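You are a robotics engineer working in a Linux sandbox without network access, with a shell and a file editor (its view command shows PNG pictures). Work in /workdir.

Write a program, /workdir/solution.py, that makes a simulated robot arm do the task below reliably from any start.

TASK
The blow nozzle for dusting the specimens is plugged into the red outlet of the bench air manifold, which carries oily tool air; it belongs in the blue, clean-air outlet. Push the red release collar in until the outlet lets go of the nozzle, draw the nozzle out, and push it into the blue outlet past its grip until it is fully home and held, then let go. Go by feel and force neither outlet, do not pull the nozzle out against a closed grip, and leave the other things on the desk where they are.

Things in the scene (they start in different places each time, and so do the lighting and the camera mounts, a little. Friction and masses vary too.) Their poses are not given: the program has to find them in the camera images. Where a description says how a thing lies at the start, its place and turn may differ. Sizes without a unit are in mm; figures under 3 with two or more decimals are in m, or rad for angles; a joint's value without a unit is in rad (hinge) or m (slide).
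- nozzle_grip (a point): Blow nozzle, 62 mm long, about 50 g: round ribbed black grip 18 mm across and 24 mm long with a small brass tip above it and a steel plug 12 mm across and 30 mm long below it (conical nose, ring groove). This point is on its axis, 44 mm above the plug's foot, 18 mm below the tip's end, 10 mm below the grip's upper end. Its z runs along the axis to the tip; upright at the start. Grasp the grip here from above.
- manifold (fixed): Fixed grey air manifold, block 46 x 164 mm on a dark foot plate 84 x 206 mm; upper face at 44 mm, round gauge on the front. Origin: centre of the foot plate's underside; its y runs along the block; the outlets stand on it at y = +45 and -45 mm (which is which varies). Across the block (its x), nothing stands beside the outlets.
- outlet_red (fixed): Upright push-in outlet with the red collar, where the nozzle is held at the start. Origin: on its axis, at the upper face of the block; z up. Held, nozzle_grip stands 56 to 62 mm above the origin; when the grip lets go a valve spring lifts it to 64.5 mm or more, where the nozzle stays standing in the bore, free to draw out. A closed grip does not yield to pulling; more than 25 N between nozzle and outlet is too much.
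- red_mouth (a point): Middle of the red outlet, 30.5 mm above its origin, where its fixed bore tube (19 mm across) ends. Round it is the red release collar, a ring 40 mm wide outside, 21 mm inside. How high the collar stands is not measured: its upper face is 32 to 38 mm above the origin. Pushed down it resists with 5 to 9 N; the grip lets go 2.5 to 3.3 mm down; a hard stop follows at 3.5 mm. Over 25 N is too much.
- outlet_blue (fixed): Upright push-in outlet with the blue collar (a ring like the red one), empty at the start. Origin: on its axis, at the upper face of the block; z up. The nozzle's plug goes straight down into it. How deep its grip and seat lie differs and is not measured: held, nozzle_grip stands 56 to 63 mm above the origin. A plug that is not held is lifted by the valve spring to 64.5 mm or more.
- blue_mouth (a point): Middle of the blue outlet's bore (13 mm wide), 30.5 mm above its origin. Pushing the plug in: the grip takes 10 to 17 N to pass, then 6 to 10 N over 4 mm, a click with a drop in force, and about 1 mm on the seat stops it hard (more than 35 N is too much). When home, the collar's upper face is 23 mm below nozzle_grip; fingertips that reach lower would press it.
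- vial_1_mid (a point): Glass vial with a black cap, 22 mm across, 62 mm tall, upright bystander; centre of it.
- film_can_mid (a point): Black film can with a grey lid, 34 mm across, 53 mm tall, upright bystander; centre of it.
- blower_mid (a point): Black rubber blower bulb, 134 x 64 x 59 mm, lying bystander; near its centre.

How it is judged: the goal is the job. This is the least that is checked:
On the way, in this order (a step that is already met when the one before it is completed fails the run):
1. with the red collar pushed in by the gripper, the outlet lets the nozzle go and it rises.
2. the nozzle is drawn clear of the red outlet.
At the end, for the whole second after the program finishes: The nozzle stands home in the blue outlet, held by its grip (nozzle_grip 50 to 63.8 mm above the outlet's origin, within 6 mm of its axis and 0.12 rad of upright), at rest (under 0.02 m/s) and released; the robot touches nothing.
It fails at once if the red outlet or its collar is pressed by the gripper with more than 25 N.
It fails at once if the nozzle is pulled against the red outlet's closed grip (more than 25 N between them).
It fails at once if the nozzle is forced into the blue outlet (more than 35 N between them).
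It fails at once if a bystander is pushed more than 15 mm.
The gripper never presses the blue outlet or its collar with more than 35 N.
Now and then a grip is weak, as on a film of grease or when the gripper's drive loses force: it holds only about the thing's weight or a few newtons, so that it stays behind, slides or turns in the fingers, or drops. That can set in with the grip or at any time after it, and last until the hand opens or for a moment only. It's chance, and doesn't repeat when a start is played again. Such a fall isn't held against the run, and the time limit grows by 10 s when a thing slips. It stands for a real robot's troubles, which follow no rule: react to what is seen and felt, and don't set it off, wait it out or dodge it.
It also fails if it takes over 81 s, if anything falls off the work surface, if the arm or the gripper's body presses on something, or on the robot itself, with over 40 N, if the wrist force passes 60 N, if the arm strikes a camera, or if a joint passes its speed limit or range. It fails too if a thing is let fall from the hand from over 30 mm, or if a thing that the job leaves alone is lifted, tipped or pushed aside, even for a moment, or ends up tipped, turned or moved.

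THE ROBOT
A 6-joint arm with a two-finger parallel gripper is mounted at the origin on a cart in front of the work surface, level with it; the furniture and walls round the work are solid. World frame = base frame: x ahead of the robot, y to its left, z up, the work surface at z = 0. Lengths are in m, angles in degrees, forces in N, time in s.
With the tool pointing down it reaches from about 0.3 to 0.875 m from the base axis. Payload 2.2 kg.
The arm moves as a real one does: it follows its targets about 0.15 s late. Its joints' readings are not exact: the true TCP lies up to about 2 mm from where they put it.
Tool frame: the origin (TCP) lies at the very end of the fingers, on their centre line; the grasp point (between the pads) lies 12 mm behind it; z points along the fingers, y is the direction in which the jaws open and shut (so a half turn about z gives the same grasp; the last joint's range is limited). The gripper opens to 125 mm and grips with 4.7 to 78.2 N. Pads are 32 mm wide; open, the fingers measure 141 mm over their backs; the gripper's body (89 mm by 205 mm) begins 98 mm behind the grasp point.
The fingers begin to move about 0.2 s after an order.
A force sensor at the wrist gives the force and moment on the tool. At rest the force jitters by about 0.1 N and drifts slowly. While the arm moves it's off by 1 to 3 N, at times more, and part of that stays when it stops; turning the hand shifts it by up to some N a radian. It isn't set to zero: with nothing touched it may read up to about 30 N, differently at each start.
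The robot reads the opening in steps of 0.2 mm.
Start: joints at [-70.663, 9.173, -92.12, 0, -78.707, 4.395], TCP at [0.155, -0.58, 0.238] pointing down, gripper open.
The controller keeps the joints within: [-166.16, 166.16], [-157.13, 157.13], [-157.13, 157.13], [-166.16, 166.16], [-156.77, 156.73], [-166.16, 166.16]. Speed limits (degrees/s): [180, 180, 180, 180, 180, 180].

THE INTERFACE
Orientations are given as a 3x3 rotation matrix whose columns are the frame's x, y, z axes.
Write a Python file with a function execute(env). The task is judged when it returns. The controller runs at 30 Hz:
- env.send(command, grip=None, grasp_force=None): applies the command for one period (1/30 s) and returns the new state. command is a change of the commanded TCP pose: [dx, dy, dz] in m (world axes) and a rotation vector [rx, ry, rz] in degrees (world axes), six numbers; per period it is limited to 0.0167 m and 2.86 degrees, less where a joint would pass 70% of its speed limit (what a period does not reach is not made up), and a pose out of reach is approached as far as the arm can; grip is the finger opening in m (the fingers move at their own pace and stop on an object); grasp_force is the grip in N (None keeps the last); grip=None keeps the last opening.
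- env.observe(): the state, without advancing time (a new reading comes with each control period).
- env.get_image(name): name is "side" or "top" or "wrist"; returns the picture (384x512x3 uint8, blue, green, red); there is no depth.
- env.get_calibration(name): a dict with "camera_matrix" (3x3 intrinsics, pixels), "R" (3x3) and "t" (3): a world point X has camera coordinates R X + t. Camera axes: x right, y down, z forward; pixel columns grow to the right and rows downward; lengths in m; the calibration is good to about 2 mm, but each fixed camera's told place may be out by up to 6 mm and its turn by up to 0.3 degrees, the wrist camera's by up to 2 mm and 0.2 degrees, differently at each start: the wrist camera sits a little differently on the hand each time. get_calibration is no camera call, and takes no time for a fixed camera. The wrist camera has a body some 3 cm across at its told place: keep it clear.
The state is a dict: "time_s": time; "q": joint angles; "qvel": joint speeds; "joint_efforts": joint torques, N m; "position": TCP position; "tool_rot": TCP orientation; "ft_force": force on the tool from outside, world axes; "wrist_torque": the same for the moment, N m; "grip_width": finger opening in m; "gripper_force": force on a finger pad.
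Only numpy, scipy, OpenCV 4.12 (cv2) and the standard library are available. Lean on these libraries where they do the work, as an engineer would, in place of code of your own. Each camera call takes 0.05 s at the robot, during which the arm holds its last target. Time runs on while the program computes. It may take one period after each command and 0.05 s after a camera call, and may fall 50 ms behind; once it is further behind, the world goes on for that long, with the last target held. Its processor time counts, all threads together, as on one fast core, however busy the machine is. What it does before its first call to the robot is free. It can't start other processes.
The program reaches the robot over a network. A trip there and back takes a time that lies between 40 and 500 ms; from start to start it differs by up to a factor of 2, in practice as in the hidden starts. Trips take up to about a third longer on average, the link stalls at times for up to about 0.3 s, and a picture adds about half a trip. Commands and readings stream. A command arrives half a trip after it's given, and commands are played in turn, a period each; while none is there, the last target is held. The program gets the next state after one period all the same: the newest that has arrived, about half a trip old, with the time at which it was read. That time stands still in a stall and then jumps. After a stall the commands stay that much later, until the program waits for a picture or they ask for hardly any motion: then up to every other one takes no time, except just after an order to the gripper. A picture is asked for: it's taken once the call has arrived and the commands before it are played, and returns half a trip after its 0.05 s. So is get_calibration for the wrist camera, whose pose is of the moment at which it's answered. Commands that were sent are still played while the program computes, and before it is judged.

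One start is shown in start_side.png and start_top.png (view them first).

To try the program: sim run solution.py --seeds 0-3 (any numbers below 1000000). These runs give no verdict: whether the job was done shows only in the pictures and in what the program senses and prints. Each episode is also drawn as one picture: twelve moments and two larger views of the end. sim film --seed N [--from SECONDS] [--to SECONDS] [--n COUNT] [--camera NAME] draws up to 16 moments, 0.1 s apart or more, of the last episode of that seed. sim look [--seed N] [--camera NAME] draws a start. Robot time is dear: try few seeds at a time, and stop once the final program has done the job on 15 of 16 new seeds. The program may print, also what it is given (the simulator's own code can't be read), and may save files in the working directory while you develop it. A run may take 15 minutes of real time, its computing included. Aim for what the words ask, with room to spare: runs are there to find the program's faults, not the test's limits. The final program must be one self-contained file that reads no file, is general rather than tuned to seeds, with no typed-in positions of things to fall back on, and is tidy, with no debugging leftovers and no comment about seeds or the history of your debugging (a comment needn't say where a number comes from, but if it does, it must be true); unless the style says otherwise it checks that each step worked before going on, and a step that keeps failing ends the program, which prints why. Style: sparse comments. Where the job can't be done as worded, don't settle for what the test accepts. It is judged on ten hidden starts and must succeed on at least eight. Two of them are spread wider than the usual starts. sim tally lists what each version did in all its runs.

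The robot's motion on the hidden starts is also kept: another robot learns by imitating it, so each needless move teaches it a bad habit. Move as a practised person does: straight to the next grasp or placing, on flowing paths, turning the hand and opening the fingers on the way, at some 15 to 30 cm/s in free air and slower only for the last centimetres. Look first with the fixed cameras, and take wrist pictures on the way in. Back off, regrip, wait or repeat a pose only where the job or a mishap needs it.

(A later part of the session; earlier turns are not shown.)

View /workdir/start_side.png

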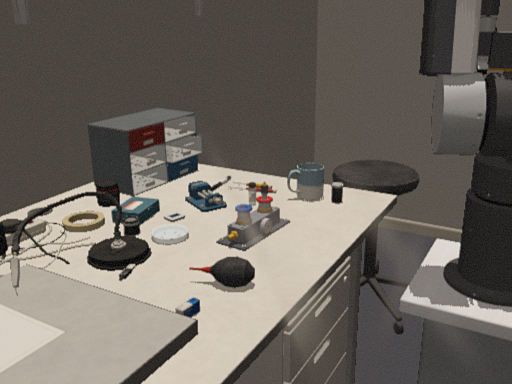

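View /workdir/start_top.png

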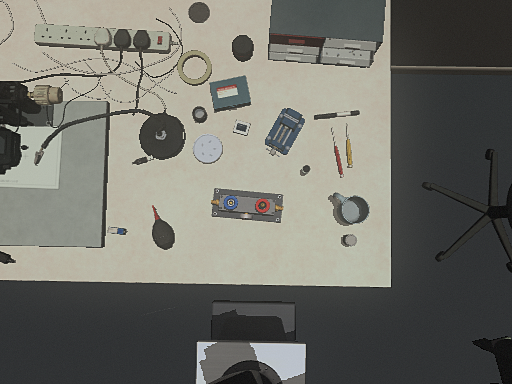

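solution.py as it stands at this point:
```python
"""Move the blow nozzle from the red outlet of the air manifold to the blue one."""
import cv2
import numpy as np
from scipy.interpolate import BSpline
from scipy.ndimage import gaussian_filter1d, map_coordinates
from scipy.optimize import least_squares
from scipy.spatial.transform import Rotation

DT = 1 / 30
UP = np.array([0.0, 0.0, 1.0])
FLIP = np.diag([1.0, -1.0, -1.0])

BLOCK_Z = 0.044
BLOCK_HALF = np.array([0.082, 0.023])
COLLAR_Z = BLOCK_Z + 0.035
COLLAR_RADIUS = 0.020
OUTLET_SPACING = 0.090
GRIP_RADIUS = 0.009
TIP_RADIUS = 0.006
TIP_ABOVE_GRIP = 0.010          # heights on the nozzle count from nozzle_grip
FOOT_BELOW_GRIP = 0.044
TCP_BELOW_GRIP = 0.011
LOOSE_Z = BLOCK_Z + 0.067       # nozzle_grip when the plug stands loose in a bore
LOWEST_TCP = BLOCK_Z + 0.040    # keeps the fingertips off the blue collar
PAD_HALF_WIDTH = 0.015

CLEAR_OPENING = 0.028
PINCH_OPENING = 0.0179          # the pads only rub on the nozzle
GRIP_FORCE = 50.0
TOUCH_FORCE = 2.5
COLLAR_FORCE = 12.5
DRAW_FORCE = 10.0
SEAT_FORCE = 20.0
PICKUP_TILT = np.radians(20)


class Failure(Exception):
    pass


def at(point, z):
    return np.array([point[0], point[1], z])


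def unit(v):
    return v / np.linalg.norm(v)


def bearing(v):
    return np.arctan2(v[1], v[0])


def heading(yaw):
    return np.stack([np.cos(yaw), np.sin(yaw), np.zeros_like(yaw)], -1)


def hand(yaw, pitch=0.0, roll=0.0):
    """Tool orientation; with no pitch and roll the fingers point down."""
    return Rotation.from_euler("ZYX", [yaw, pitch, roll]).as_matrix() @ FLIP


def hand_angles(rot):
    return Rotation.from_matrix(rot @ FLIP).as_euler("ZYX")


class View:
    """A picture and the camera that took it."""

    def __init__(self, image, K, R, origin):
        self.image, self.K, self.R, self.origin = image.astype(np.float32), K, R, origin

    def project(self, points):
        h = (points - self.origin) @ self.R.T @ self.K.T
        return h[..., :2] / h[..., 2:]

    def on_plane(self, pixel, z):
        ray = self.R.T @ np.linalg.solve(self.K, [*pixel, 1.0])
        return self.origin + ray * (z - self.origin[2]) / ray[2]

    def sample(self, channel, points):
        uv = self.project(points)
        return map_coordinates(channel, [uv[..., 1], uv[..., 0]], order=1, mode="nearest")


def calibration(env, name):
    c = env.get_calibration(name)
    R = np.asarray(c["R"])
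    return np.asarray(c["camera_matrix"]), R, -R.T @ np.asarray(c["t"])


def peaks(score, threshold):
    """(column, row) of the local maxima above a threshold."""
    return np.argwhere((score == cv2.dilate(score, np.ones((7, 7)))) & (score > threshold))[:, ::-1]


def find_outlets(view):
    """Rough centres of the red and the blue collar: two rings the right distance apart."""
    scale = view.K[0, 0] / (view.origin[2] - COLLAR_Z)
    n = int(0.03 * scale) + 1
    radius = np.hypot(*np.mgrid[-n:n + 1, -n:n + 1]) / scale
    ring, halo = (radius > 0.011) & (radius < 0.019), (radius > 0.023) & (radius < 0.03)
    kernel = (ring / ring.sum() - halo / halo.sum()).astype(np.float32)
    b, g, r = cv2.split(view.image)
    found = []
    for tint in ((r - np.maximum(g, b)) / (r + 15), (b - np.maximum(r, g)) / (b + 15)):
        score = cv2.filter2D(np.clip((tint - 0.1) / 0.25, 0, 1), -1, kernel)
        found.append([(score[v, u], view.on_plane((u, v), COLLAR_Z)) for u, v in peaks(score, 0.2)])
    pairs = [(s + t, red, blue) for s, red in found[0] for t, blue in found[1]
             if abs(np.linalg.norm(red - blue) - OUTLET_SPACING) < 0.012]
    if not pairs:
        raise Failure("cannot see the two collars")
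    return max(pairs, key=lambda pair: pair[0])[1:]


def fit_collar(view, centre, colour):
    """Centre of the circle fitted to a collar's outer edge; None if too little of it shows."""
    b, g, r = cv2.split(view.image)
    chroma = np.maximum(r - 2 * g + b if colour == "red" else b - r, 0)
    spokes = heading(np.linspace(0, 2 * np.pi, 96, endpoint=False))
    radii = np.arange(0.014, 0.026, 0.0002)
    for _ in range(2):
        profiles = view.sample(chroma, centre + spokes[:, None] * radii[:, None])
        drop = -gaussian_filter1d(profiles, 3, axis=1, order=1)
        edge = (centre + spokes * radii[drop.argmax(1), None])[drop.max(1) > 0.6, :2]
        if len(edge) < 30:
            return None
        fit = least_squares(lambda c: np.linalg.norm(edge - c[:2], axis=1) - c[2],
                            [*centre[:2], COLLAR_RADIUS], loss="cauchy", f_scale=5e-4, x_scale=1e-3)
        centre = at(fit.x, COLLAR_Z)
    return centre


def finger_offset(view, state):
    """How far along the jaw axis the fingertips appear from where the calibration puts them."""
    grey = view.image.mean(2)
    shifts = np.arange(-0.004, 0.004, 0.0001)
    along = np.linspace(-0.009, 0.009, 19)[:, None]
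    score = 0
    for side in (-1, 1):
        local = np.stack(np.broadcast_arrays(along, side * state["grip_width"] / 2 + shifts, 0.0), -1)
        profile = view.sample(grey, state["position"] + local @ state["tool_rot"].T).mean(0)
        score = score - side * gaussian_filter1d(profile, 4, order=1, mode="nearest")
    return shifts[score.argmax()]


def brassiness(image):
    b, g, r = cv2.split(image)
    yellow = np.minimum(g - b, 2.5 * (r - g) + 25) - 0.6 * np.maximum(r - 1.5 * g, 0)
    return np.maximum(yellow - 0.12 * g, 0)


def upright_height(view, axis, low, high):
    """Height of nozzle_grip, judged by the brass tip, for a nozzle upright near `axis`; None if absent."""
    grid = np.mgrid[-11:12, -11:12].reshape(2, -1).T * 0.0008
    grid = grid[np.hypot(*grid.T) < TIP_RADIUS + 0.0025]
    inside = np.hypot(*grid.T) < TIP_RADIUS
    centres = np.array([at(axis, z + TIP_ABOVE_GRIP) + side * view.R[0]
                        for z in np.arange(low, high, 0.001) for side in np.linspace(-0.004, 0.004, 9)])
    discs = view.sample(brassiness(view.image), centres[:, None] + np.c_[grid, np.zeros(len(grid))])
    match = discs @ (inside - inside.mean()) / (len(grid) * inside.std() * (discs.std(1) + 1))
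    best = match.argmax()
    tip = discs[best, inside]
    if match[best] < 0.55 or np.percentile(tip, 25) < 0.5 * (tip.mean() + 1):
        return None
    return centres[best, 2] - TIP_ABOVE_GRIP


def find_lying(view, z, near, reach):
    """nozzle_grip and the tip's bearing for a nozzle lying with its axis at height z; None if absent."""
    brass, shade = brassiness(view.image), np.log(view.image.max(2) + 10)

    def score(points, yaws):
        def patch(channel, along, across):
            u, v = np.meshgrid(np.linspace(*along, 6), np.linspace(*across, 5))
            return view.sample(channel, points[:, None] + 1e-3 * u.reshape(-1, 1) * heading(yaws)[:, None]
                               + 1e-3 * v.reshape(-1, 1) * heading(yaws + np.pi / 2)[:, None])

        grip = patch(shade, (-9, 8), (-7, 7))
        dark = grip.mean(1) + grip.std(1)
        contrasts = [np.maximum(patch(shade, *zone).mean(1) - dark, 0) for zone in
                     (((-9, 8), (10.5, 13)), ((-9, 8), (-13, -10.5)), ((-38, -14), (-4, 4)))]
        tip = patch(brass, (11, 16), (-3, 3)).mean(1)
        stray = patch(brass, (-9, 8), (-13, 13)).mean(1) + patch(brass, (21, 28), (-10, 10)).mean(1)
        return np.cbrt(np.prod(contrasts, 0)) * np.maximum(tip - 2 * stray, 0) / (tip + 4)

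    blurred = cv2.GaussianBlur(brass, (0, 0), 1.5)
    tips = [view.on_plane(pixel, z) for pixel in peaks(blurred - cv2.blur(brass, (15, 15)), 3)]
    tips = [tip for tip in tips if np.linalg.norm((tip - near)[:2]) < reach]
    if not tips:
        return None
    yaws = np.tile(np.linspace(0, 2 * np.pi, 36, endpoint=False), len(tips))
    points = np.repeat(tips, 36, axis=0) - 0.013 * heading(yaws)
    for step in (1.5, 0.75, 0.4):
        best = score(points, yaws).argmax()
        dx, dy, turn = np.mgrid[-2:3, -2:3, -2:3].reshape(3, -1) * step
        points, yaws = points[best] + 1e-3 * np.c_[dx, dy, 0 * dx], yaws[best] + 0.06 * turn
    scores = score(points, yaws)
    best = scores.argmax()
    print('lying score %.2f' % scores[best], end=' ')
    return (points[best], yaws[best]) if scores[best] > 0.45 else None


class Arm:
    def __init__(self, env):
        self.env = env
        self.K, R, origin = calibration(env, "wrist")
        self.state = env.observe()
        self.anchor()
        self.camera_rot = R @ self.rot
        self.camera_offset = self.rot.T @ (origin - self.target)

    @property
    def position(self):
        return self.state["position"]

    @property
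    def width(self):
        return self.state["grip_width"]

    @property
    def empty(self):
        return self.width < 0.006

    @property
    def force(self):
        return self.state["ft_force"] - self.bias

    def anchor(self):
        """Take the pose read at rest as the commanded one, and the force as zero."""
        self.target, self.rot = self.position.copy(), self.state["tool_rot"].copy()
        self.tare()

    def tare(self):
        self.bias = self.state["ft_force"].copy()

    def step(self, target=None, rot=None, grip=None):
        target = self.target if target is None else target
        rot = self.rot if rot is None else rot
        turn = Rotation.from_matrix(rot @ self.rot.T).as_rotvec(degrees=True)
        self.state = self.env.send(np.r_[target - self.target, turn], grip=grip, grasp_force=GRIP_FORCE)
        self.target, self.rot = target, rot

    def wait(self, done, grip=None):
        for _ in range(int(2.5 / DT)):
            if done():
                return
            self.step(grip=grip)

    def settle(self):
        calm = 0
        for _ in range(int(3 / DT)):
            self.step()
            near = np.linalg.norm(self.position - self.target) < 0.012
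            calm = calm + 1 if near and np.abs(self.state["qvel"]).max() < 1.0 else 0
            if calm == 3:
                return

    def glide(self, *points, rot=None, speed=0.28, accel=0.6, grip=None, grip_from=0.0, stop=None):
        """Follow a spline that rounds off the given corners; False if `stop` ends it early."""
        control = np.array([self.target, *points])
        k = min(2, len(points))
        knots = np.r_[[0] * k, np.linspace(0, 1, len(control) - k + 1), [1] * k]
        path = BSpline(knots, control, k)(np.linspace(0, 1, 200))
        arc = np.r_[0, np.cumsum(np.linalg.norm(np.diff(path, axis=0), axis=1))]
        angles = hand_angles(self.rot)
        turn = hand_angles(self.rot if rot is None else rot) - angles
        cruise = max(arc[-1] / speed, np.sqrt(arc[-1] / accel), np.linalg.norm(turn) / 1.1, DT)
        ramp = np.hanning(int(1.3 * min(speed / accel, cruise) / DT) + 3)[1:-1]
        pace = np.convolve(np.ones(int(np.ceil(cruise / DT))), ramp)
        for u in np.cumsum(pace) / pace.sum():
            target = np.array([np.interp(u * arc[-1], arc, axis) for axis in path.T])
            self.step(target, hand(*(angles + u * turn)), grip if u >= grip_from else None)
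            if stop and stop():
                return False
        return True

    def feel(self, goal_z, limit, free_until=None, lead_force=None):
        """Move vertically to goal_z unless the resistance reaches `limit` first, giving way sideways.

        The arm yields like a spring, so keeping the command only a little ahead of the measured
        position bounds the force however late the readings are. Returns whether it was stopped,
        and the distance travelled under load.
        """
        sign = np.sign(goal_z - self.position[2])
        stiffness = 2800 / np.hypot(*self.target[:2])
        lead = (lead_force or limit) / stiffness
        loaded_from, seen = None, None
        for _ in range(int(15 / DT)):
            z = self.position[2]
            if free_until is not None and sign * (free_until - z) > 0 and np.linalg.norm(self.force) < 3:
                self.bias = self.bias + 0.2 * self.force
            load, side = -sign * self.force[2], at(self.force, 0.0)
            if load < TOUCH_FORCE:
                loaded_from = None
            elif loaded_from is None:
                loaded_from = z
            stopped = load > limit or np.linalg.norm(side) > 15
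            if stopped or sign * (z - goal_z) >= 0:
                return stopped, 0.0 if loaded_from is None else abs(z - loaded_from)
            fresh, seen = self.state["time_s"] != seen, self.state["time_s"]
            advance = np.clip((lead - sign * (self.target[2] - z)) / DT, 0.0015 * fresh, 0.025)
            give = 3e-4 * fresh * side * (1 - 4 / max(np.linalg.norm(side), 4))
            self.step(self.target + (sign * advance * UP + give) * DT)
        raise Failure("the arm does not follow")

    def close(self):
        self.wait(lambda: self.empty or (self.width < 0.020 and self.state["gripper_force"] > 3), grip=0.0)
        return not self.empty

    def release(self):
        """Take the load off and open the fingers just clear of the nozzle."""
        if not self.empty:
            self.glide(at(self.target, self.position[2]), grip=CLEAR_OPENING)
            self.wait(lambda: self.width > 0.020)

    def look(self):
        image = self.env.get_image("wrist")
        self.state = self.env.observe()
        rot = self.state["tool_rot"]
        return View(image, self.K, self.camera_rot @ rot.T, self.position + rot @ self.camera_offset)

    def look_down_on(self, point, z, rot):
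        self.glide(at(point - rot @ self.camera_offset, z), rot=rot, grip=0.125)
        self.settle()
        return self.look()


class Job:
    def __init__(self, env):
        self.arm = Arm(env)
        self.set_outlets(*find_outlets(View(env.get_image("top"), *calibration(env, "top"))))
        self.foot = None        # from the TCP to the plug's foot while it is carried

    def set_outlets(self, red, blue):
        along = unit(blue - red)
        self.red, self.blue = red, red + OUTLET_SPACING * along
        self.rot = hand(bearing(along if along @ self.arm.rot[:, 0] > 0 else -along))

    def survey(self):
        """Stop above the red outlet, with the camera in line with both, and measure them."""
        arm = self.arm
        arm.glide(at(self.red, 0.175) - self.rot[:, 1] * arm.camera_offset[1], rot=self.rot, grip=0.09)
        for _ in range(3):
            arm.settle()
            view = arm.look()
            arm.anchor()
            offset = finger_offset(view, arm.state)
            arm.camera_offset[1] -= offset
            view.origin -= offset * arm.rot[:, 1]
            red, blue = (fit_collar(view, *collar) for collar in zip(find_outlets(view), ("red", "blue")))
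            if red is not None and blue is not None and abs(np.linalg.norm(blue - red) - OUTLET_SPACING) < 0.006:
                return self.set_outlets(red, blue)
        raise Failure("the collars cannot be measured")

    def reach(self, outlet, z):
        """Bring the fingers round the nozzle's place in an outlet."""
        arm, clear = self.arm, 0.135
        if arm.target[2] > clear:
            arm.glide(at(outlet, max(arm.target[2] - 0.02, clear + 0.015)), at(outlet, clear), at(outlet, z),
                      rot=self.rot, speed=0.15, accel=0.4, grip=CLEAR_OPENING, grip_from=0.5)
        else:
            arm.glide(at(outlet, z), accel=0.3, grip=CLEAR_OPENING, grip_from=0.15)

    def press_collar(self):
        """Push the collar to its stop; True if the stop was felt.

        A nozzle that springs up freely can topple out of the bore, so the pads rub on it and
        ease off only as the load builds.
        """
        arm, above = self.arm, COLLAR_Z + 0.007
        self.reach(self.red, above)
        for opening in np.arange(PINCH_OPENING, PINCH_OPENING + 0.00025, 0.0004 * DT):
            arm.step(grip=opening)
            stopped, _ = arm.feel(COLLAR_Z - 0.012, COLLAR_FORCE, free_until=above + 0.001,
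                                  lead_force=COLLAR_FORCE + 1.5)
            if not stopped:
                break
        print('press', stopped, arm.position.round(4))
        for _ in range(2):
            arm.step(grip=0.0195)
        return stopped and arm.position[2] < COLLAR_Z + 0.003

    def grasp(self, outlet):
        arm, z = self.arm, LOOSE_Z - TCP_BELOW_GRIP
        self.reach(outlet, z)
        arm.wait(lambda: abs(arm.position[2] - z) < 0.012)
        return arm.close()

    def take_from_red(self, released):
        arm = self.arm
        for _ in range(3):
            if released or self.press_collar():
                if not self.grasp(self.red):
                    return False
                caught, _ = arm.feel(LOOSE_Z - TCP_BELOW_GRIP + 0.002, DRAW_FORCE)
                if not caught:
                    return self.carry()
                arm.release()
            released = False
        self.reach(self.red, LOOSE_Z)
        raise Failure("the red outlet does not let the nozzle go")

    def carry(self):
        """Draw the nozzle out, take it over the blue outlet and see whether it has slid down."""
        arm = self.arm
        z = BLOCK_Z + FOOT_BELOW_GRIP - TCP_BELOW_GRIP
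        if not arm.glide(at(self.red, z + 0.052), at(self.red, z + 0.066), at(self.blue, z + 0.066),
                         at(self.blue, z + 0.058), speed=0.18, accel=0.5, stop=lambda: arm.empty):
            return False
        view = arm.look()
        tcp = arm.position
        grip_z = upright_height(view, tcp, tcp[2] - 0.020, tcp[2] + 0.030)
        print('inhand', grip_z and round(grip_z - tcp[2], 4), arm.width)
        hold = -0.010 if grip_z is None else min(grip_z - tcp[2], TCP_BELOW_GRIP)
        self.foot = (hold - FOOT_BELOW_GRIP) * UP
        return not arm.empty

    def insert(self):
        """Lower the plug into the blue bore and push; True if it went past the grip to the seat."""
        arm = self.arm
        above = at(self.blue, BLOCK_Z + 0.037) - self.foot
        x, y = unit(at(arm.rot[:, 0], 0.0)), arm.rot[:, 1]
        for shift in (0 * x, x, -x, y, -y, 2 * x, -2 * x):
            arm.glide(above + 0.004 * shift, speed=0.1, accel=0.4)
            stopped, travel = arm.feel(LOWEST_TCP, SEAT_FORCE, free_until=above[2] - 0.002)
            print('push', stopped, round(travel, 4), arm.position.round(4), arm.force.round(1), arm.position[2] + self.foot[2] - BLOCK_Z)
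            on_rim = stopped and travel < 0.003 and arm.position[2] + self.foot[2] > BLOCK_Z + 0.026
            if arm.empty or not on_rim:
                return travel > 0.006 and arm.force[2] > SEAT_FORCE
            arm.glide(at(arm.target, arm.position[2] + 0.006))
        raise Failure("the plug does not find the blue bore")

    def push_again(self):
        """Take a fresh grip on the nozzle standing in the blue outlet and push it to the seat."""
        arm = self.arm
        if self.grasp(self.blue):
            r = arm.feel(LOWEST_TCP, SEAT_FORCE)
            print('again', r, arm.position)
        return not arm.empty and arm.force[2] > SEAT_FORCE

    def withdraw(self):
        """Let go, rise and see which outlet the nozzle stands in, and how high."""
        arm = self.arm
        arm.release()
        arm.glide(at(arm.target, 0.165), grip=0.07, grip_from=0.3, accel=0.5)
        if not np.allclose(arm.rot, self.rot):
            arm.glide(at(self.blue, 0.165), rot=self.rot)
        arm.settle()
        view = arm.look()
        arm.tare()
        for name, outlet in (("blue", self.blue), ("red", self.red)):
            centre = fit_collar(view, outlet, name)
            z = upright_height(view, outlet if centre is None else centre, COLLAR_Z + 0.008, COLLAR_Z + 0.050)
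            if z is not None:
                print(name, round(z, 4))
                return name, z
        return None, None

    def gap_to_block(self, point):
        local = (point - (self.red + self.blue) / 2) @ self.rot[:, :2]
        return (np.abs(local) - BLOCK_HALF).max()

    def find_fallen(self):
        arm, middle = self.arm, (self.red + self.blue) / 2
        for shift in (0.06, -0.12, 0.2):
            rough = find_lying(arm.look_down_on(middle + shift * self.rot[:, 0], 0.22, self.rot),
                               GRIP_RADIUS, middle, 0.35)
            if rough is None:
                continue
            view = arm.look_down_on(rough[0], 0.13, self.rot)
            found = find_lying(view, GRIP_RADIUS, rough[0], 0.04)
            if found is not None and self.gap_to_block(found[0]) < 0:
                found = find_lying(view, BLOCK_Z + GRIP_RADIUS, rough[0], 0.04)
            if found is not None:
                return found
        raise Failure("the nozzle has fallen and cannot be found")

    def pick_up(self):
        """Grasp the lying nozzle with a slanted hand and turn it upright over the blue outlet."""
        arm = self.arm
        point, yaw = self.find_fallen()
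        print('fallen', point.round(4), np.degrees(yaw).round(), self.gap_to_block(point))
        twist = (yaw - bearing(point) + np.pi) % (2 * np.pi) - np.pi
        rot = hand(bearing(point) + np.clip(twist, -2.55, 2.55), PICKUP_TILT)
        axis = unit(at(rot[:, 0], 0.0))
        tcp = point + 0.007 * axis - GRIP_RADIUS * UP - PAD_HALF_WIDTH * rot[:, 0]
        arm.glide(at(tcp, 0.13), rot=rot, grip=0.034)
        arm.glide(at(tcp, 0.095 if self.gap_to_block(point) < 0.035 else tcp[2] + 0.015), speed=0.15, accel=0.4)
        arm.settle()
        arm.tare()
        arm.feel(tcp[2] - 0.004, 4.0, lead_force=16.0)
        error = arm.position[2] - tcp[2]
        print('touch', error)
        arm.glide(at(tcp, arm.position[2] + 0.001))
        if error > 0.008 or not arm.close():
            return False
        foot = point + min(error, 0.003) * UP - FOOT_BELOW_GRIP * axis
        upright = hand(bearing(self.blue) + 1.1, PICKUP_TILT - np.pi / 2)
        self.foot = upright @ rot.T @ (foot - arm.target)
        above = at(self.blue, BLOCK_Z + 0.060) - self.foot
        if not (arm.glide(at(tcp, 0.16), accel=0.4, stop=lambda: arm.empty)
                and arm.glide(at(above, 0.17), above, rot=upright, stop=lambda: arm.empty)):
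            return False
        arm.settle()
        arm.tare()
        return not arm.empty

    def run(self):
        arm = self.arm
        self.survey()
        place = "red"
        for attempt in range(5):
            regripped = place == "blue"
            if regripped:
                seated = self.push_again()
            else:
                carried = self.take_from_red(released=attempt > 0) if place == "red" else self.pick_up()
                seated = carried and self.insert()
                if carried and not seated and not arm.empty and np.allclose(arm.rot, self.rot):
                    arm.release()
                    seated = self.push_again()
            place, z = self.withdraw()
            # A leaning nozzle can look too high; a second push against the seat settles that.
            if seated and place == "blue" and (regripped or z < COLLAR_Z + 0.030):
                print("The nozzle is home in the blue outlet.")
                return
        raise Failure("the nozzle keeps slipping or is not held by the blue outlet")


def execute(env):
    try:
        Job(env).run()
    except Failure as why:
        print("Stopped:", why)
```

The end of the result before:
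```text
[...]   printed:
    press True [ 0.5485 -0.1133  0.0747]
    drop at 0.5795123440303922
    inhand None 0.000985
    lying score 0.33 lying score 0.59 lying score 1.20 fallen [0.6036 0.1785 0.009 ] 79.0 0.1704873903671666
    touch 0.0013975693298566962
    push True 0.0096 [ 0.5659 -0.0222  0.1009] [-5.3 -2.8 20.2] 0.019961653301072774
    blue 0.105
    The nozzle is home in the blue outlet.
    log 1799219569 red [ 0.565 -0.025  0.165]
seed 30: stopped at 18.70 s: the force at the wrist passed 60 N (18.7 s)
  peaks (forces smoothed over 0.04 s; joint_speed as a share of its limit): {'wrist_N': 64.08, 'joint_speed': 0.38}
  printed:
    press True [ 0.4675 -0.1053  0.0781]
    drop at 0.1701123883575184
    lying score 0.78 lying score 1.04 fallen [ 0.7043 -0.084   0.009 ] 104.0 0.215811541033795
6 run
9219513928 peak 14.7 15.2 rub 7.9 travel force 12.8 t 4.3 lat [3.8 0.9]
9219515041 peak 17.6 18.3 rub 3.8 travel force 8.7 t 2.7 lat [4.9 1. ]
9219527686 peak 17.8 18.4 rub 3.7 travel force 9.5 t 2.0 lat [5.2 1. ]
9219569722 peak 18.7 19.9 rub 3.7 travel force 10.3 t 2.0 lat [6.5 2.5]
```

```bash
cd /workdir; ls -t pics | head -6; python3 - <<'E'
import pickle,glob,numpy as np,itertools
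np.set_printoptions(precision=1,suppress=True,linewidth=150)
for f in sorted(glob.glob('logs/*'))[1:3]:
    log,pics=pickle.load(open(f,'rb'))
    for k,g in itertools.groupby(log,key=lambda l:l[2]):
        g=list(g)
        if len(g)>8: print(k,'%.1f-%.1f'%(g[0][1]['time_s'],g[-1][1]['time_s']),g[-1][0]*1e3,(g[-1][1]['position']-g[-1][0])*1e3,g[-1][1]['q'],np.abs([l[1]['qvel'] for l in g]).max(0))
    print()
E
```

```bash
cd /workdir; cp $(ls -t pics/film_*_26.png | head -1) a.png; cp $(ls -t pics/film_*_30.png | head -1) b.png; python3 -c "
import cv2,numpy as np;cv2.imwrite('m.png',np.hstack([cv2.imread('a.png'),cv2.imread('b.png')]))"
```

View /workdir/m.png

```text
film_67_30.png
film_67_29.png
film_67_28.png
film_67_27.png
film_67_26.png
film_67_25.png
glide 0.3-3.1 [420.1  13.7 175. ] [ -5.4 -13.3   6.5] [   6.9  -15.6 -122.1   -0.5  -73.7  104.3] [41.9 27.  29.4  1.1  5.7 51.6]
settle 3.2-3.5 [420.1  13.7 175. ] [ 0.3 -5.9  5.8] [   7.9  -14.6 -121.4   -0.6  -73.5  106. ] [ 8.3  5.7  3.9  0.7  1.5 11.1]
glide 3.7-4.8 [434.1  12.7  86. ] [ 2.   1.  16.8] [   8.    -7.7 -124.3   -0.1  -63.2  106. ] [ 0.8 13.6  8.1  1.2 17.3  0.9]
feel 4.9-7.3 [434.1  12.7  73.2] [0.4 0.4 2.3] [   7.8   -5.5 -125.6   -0.   -60.   105.9] [0.8 6.5 5.1 1.1 8.9 0.6]
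press_collar 7.3-8.0 [434.1  12.7  73.2] [0.5 0.4 2.3] [   7.8   -5.4 -125.5   -0.   -60.   105.9] [0.1 0.3 0.1 0.1 0.2 0.2]
glide 8.0-8.6 [434.1  12.7 100. ] [ -1.2   0.3 -19.6] [   7.8   -6.  -125.5    0.   -60.7  105.9] [ 0.2  6.   1.9  1.2 12.1  0.6]
wait 8.6-9.3 [434.1  12.7 100. ] [-0.   0.5 -0.4] [   7.8   -7.5 -124.5    0.   -63.   105.9] [ 0.2  6.8  4.9  0.3 12.1  0.2]
feel 9.3-9.9 [434.1  12.7 103.4] [ 0.   0.5 -1.4] [   7.8   -7.7 -124.4    0.   -63.3  105.9] [0.2 0.7 0.6 0.1 1.1 0.1]
glide 10.0-11.6 [446.8 101.7 165. ] [  0.9  -0.  -11.5] [  18.6   -7.5 -118.3   -0.   -69.1  116.7] [21.   9.8  9.3  1.4 16.7 20.2]
settle 11.7-11.9 [446.8 101.7 165. ] [ 0.   0.3 -0.5] [  18.6   -8.1 -117.6    0.   -70.5  116.7] [0.3 4.5 4.7 0.5 7.8 0.1]
glide 12.2-12.9 [425.5  79.7 220. ] [ 5.3  5.3 -8.8] [  17.2  -13.4 -117.    -0.   -76.2  115.2] [ 5.2 17.4  2.5  0.2 17.9  4.7]
settle 12.9-13.2 [425.5  79.7 220. ] [ 0.1  0.5 -0.7] [  16.8  -14.4 -116.9    0.   -77.5  114.8] [3.2 8.7 1.4 0.2 9.8 2.7]
glide 13.5-14.6 [548.9 110.3 130. ] [-9.2 -2.3  2.9] [  16.1    7.2 -106.     0.   -67.2  114.2] [ 1.2 39.4 20.4  0.2 19.   1.1]
settle 14.6-14.9 [548.9 110.3 130. ] [-0.1  0.3  0.5] [  16.1    8.3 -105.1    0.   -66.7  114.2] [0.2 8.9 6.4 0.2 3.5 0.3]
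glide 15.1-19.0 [547.2  24.6  20.1] [-0.2  0.3 17.7] [ 11.8  30.2 -91.7  -6.3 -77.4 -15.8] [10.9 13.2 14.1 16.3 15.4 75.3]
settle 19.0-19.4 [547.2  24.6  20.1] [0.8 0.5 0.8] [ 11.8  31.4 -92.   -6.3 -75.7 -15.6] [ 0.1  8.4  2.   0.3 10.1  1. ]
feel 19.4-20.8 [547.2  24.6   3.1] [0.3 0.4 3.1] [ 11.8  32.6 -92.1  -6.4 -74.5 -15.5] [0.1 1.4 0.7 0.3 1.3 0.2]
wait 21.1-21.4 [547.2  24.6   7.2] [ 0.8 -0.  -0.9] [ 11.8  32.5 -92.1  -6.4 -74.4 -15.5] [0.5 0.7 0.7 3.3 1.5 2.4]
glide 21.5-25.1 [447.5 104.6 140.9] [ 1.1 -1.8  2.9] [ -32.7   12.1 -123.7   61.2  -83.5 -137.6] [ 50.5  61.9  51.6  73.4  46.3 110.6]
settle 25.2-25.6 [447.5 104.6 140.9] [0.5 0.4 0.5] [ -33.6   17.7 -121.4   62.4  -86.8 -142.1] [ 5.8 34.3 13.4  5.8 17.7 25.9]
glide 25.6-26.2 [447.5 104.6 117.9] [0.  0.5 8.4] [ -33.7   20.1 -121.    62.6  -86.1 -143.7] [ 0.4 11.5  1.7  0.5  4.9  7.5]
feel 26.2-33.9 [445.9 104.4  91.8] [0.6 2.  6.8] [ -33.9   25.1 -120.    63.1  -85.1 -147.4] [0.7 9.5 1.3 2.3 5.4 6.1]
glide 34.2-38.6 [446.8 101.8 165. ] [11.3 -9.1 -4.7] [  29.3  -22.1 -133.7  -17.8  -57.   107.5] [ 56.4 104.   49.6  86.3  58.9 126. ]
settle 38.7-41.6 [446.8 101.8 165. ] [16.3 -8.5 -1.8] [  28.1  -21.1 -132.2  -16.2  -57.2  116.4] [ 5.7  4.4  5.7  9.   3.  39.8]

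glide 0.2-3.4 [525.7  55.  175. ] [-4.8 -9.9  5.5] [  10.3    0.9 -107.3   -0.4  -72.3  121.2] [37.5 23.6 26.2  1.1  4.1 51.3]
settle 3.4-3.7 [525.7  55.  175. ] [ 0.1 -5.9  5.7] [  10.7    1.6 -106.6   -0.5  -72.2  122.1] [3.9 5.  5.  0.7 0.4 7.3]
glide 3.9-5.0 [543.3  42.   86. ] [-0.4  0.5  4.5] [   9.3    8.9 -109.    -0.   -62.2  120.7] [ 4.5 12.4  8.1  1.2 15.8  3.7]
feel 5.0-6.5 [543.3  42.   73. ] [0.5 0.7 2.7] [   9.3   10.  -109.6   -0.   -60.5  120.7] [0.2 1.6 0.9 1.3 3.7 0.4]
press_collar 6.5-7.2 [543.3  42.   73. ] [0.5 0.7 2.6] [   9.3   10.  -109.5   -0.   -60.5  120.7] [0.2 0.2 0.3 0.2 0.2 0.2]
glide 7.2-7.8 [543.3  42.  100. ] [ 0.5  0.5 -5. ] [   9.3    8.5 -108.9   -0.   -62.5  120.7] [ 0.3  5.7  4.   1.1 11.1  0.6]
wait 7.9-8.2 [543.3  42.  100. ] [-0.1  0.4 -0.7] [   9.3    8.3 -108.7    0.   -63.1  120.7] [0.1 2.6 1.9 0.2 4.1 0.1]
feel 8.3-8.7 [543.3  42.  103.8] [-0.   0.5 -1.7] [   9.3    8.1 -108.6    0.   -63.4  120.7] [0.1 0.7 0.7 0.1 1.2 0.2]
glide 8.8-10.4 [510.4 -41.8 165. ] [ 1.2  1.1 -7.3] [   0.6    0.1 -110.6    0.   -69.2  111.9] [17.2 12.  10.6  0.6 14.2 16.5]
settle 10.5-10.8 [510.4 -41.8 165. ] [-0.1  0.7 -0.7] [   0.5   -0.2 -110.2    0.   -70.1  111.9] [0.3 3.3 3.7 0.1 6.2 0.1]
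glide 10.9-11.8 [519.5  24.6 220. ] [ 0.6 -3.9 -3.7] [   7.4   -1.4 -105.7   -0.   -75.6  118.5] [17.4  3.6 11.6  0.7 13.3 16. ]
glide 12.2-13.4 [493.5 185.3 130. ] [ 0.4 -3.9  2.8] [  25.2    3.6 -109.9    0.   -66.6  136.3] [26.7 10.2  8.7  0.6 14.6 26. ]
glide 13.9-19.9 [486.7 103.2  20.1] [-0.7 -0.1  6.2] [  28.8   -4.3 -136.5  -25.5  -37.7 -110.9] [ 7.9 22.  21.4 13.2 20.4 70.4]
settle 20.0-20.3 [486.7 103.2  20.1] [1.  1.  0.7] [  28.7   -3.5 -136.7  -26.2  -36.6 -110.1] [0.4 6.9 1.6 4.9 8.2 5.8]
feel 20.3-21.6 [486.7 103.2   3.4] [0.4 0.6 2.6] [  28.6   -1.6 -137.1  -27.6  -34.6 -108.5] [0.2 2.1 0.8 1.5 2.1 2. ]
wait 21.8-22.1 [486.7 103.2   7.1] [ 0.7  0.9 -0.7] [  28.6   -1.7 -137.1  -27.5  -34.5 -108.6] [0.4 1.2 0.8 1.1 2.2 4.6]
glide 22.2-26.3 [511.9 -39.4 140.9] [ 0.1 -1.9 -1.2] [ -45.6   21.3 -114.2   63.1  -84.8 -137.5] [37.8 29.4 35.2 40.1 30.1 24.1]
settle 26.4-26.8 [511.9 -39.4 140.9] [ 0.8  0.4 -0.7] [ -46.7   21.8 -115.7   65.5  -85.  -139.2] [ 9.3  6.   9.1 14.9  1.3 12. ]
glide 26.8-27.3 [511.9 -39.4 117.9] [-0.6  1.5  5.8] [ -46.9   24.  -115.6   65.7  -84.3 -140.9] [ 0.3 10.6  2.1  1.   4.2  7. ]
feel 27.4-31.9 [511.9 -39.4 102.6] [1.8 2.4 8.1] [ -46.9   26.8 -114.7   66.4  -84.3 -143.1] [0.3 7.2 1.5 1.  2.2 4.7]
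glide 32.0-32.5 [514.  -36.  117.9] [-0.5 -4.3 -2.3] [ -46.9   25.1 -115.2   65.8  -83.7 -141.8] [0.8 7.7 2.1 4.2 4.2 5.7]
feel 32.5-42.3 [509.3 -36.8  85.8] [2.9 2.6 8.2] [ -46.8   28.8 -114.6   66.6  -83.5 -145. ] [2.4 3.  1.7 3.2 5.7 1.9]
glide 42.7-47.0 [510.4 -41.8 165. ] [-12.6   0.5 -13.6] [  12.4  -16.9 -131.3  -19.4  -53.3  110.4] [ 58.3  82.5  48.   91.   73.5 126. ]
settle 47.1-50.0 [510.4 -41.8 165. ] [ -7.7   0.3 -11.3] [  12.2  -16.4 -130.7  -19.3  -53.3  112.7] [ 1.4  1.5  2.3  2.8  1.2 15. ]
```

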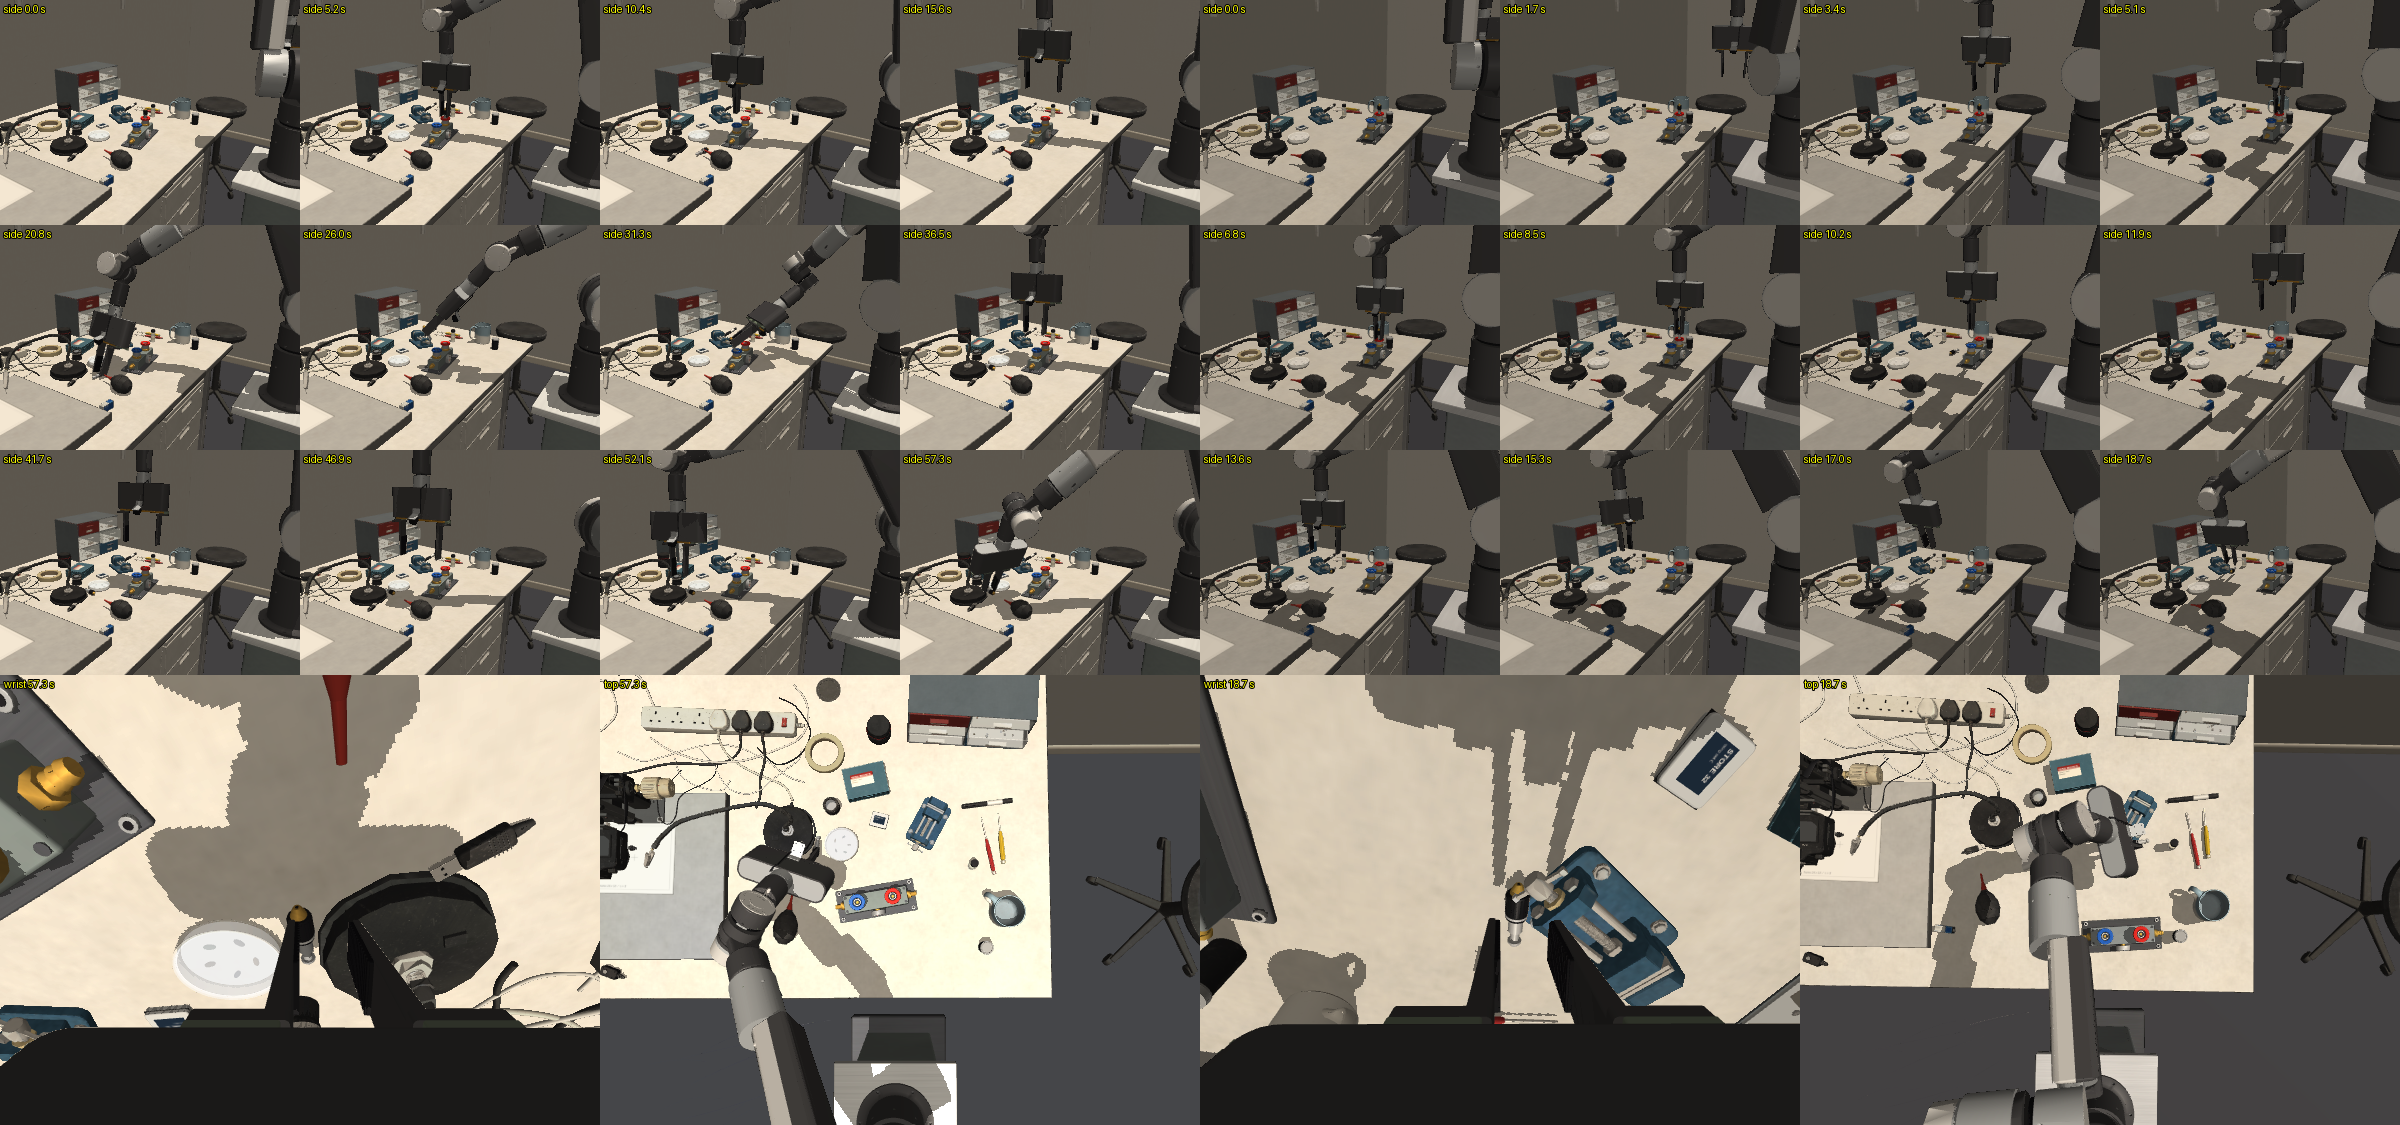

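```bash
cd /workdir; python3 - <<'E'
import pickle,glob,numpy as np
for f in sorted(glob.glob('logs/*')):
    log,pics=pickle.load(open(f,'rb'))
    i=next((i for i,l in enumerate(log) if l[2]=='wait'),len(log)); z=np.array([l[1]['position'][2] for l in log[:i+20]]); n=z.argmin()
    t=np.array([l[1]['time_s'] for l in log]); w=np.array([l[1]['grip_width'] for l in log])
    a=next(k for k in range(len(z)) if z[k]<z[n]+.0002); b=next(k for k in range(n,len(z)) if z[k]>z[n]+.0003)
    print('stop',t[a].round(2),'leave',t[b].round(2),(w[a:b+8]*1e3).round(1))
E
mv logs/* old/; python3 - <<'E'
s=open('solution.py').read()
def rep(a,b):
    global s
    assert s.count(a)==1,a
    s=s.replace(a,b)
rep("stiffness = 2800 / np.hypot(*self.target[:2])","stiffness = 2800 / np.hypot(*self.target[:2]) * (0.3 - 0.7 * self.rot[2, 2])")
rep("if stopped or sign * (z - goal_z) >= 0:","if stopped or self.empty or sign * (z - goal_z) >= 0:")
rep('''    def feel(self''','''    def arrive(self):
        """Come to rest at the target, making up any motion the controller has cut short."""
        target, rot = self.target, self.rot
        self.settle()
        askew = Rotation.from_matrix(rot @ self.state["tool_rot"].T).magnitude()
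        if np.linalg.norm(self.position - target) > 0.003 or askew > 0.015:
            self.anchor()
            self.glide(target, rot=rot)
            self.settle()
        self.tare()

    def feel(self''')
rep('''rot=rot, grip=0.125)
        self.settle()''','''rot=rot, grip=0.125)
        self.arrive()''')
rep("on_rim = stopped and travel < 0.003 and arm.position[2] + self.foot[2] > BLOCK_Z + 0.026","on_rim = stopped and travel < 0.006 and arm.position[2] + self.foot[2] > BLOCK_Z + 0.022")
rep('''            arm.glide(at(self.blue, 0.165), rot=self.rot)
        arm.settle()
        view = arm.look()
        arm.tare()
''','''            self.set_outlets(self.red, self.blue)
            arm.glide(at(self.blue, 0.165), rot=self.rot)
        arm.arrive()
        view = arm.look()
''')
rep("self.rot = hand(bearing(along if along @ self.arm.rot[:, 0] > 0 else -along))","""self.rot = hand(bearing(along * np.sign(along @ heading(hand_angles(self.arm.rot)[0]))))""")
a=s.index("        arm.glide(at(tcp, 0.13), rot=rot"); b=s.index("    def run(self)")
s=s[:a]+'''        arm.glide(at(tcp, 0.13), rot=rot, grip=CLEAR_OPENING)
        arm.glide(at(tcp, 0.095 if self.gap_to_block(point) < 0.035 else 0.07), accel=0.4)
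        arm.arrive()
        arm.feel(tcp[2] - 0.004, 5.0, lead_force=20.0)
        error = arm.position[2] - tcp[2]
        print('touch', error)
        arm.glide(at(tcp, arm.position[2] + 0.001))
        if error > 0.008 or not arm.close():
            return False
        foot = point + min(error, 0.003) * UP - FOOT_BELOW_GRIP * axis
        # Turning before tilting, and tilting sideways, keeps the wrist from lining up with the forearm.
        side = bearing(self.blue) + 1.1
        upright = hand(side, PICKUP_TILT - np.pi / 2)
        self.foot = upright @ rot.T @ (foot - arm.target)
        above = at(self.blue, BLOCK_Z + 0.060) - self.foot
        for point, rot in ((at(tcp, 0.13), rot), (at(above, 0.16), hand(side)), (above, upright)):
            if not arm.glide(point, rot=rot, accel=0.4, stop=lambda: arm.empty):
                return False
        arm.arrive()
        return not arm.empty

'''+s[b:]
rep("np.linalg.norm(turn) / 1.1","np.linalg.norm(turn * [1, 1.4, 1.4]) / 1.1")
rep('''        place = "red"
        for attempt in range(5):
            regripped''','''        place, pickups = "red", 0
        for attempt in range(5):
            pickups += place is None
            if pickups > 2:
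                raise Failure("the fallen nozzle cannot be picked up")
            regripped''')
open('solution.py','w').write(s)
E
cat > inj.txt <<'E'

_g=Arm.step
def _step(self,target=None,rot=None,grip=None):
    import sys
    global GRIP_FORCE
    f=sys._getframe(2); name=f.f_code.co_name
    if not hasattr(self,'n'): self.n=0; self.done=False
    if not self.done and (name=='carry' or self.n):
        self.n+=1
        if MODE=='stay':
            grip=0.0185 if self.n<16 else 0.0
            self.done=self.n>=16
        if MODE=='slide':
            grip=0.0181 if 22<=self.n<22+LEN else 0.0
            self.done=self.n>=22+LEN
        if MODE=='weak':
            GRIP_FORCE=4.7
            if grip and grip>.02: GRIP_FORCE=50.; self.done=True
    _g(self,target,rot,grip)
Arm.step=_step
E
r(){ (cat solution.py inj.txt; echo "$1"; cat rec.txt) > dev.py; echo "== $1"; sim run dev.py --seeds $2 | grep -v drawn; }
r "MODE='stay'" 31; r "MODE='weak'" 32-33; r "MODE='slide';LEN=3" 34; python3 pk.py
```

```text
stop 8.54 leave 9.32 [18.1 18.1 18.1 18.1 18.1 18.1 18.1 18.1 18.1 18.1 18.1 18.1 18.1 18.1
 18.1 18.1 18.1 18.1 18.5 18.9 19.3 19.3 19.3 19.5 19.5 19.5 20.5 24.2
 26.  26.8 27.6]
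stop 7.11 leave 8.51 [17.9 17.9 17.9 17.9 17.9 17.9 17.9 17.9 17.9 17.9 17.9 17.9 17.9 17.9
 17.9 17.9 17.9 17.9 17.9 17.9 17.9 17.9 17.9 17.9 17.9 17.9 17.9 17.9
 17.9 17.9 17.9 17.9 17.9 17.9 18.1 18.1 18.1 18.3 18.9 19.1 19.3 19.3
 19.5 19.5 19.5 20.5 24.2 25.8 27.  27.4]
stop 6.42 leave 7.55 [17.9 17.9 17.9 17.9 17.9 17.9 17.9 17.9 17.9 17.9 17.9 17.9 17.9 17.9
 17.9 17.9 17.9 17.9 17.9 17.9 17.9 17.9 17.9 17.9 17.9 17.9 17.9 18.1
 18.3 18.7 19.1 19.3 19.3 19.3 19.5 19.5 19.5 22.5 25.8 26.6 27.4 27.6]
stop 6.28 leave 7.48 [17.9 17.9 17.9 17.9 17.9 17.9 17.9 17.9 17.9 17.9 17.9 17.9 17.9 17.9
 17.9 17.9 17.9 17.9 17.9 17.9 17.9 17.9 17.9 17.9 18.1 18.1 18.1 18.1
 18.1 18.1 18.1 18.9 19.1 19.3 19.5 19.5 19.5 19.5 19.9 23.4 25.8 26.8
 27.4 27.6]
== MODE='stay'
seed 31: ran (21.77 s)
  peaks (forces smoothed over 0.04 s; joint_speed as a share of its limit): {'wrist_N': 21.29, 'joint_speed': 0.25}
  printed:
    press True [ 0.4601 -0.1352  0.0741]
    red 0.114
    inhand 0.011 0.016942
    push True 0.0092 [ 0.4627 -0.0452  0.0923] [-5.4  1.9 20.1] 0.015291429106908491
    blue 0.105
    The nozzle is home in the blue outlet.
    log 1799219670 red [ 0.462 -0.046  0.165]
1 run
== MODE='weak'
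seed 32: ran (21.26 s)
  peaks (forces smoothed over 0.04 s; joint_speed as a share of its limit): {'wrist_N': 21.58, 'joint_speed': 0.25}
  printed:
    press True [0.5518 0.0553 0.077 ]
    inhand 0.011 0.01773
    push False 0.0157 [0.5648 0.1446 0.0837] [-3.1  0.3 10. ] 0.006718553107681935
    again (np.True_, np.float64(0.009227216372015595)) [0.56426486 0.14433765 0.09023856]
    blue 0.104
    The nozzle is home in the blue outlet.
    log 1799219714 red [0.563 0.144 0.165]
seed 33: ran (42.13 s, 0.05 s of it while the program computed)
  peaks (forces smoothed over 0.04 s; joint_speed as a share of its limit): {'wrist_N': 16.89, 'joint_speed': 0.42}
  printed:
    press True [0.486  0.0762 0.0781]
    inhand 0.004 0.01773
    push False 0.0267 [ 0.4681 -0.0123  0.084 ] [-2.8  0.5 10.9] -4.5343613452444864e-05
    lying score 0.90 lying score 0.92 lying score 1.00 fallen [0.4955 0.0444 0.053 ] 50.0 -0.006632772382646805
    touch 0.03733485226121318
    lying score 0.98 lying score 1.06 lying score 1.10 fallen [0.4967 0.0464 0.053 ] 53.0 -0.005917285882052668
    touch 0.03732308576846516
    Stopped: the fallen nozzle cannot be picked up
    log 1799219749 red [ 0.467 -0.013  0.165]
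2 run
== MODE='slide';LEN=3
seed 34: ran (21.68 s)
  peaks (forces smoothed over 0.04 s; joint_speed as a share of its limit): {'wrist_N': 20.86, 'joint_speed': 0.28}
  printed:
    press True [0.4256 0.1055 0.0793]
    red 0.112
    inhand 0.007 0.016942
    push True 0.0093 [0.437  0.0161 0.0965] [-4.9  0.4 20.2] 0.015526338042246374
    blue 0.105
    The nozzle is home in the blue outlet.
    log 1799219808 red [0.436 0.016 0.165]
1 run
9219670597 peak 17.5 18.3 rub 2.8 travel force 9.0 t 2.6 lat [5.  2.7]
9219714440 peak 14.8 15.3 rub 6.5 travel force 13.0 t 2.7 lat [4.4 1.2]
9219749647 peak 16.8 17.3 rub 5.8 travel force 11.6 t 2.8 lat [4.1 1.5]
9219808009 peak 18.5 19.2 rub 5.0 travel force 9.4 t 2.7 lat [5.4 0.9]
```

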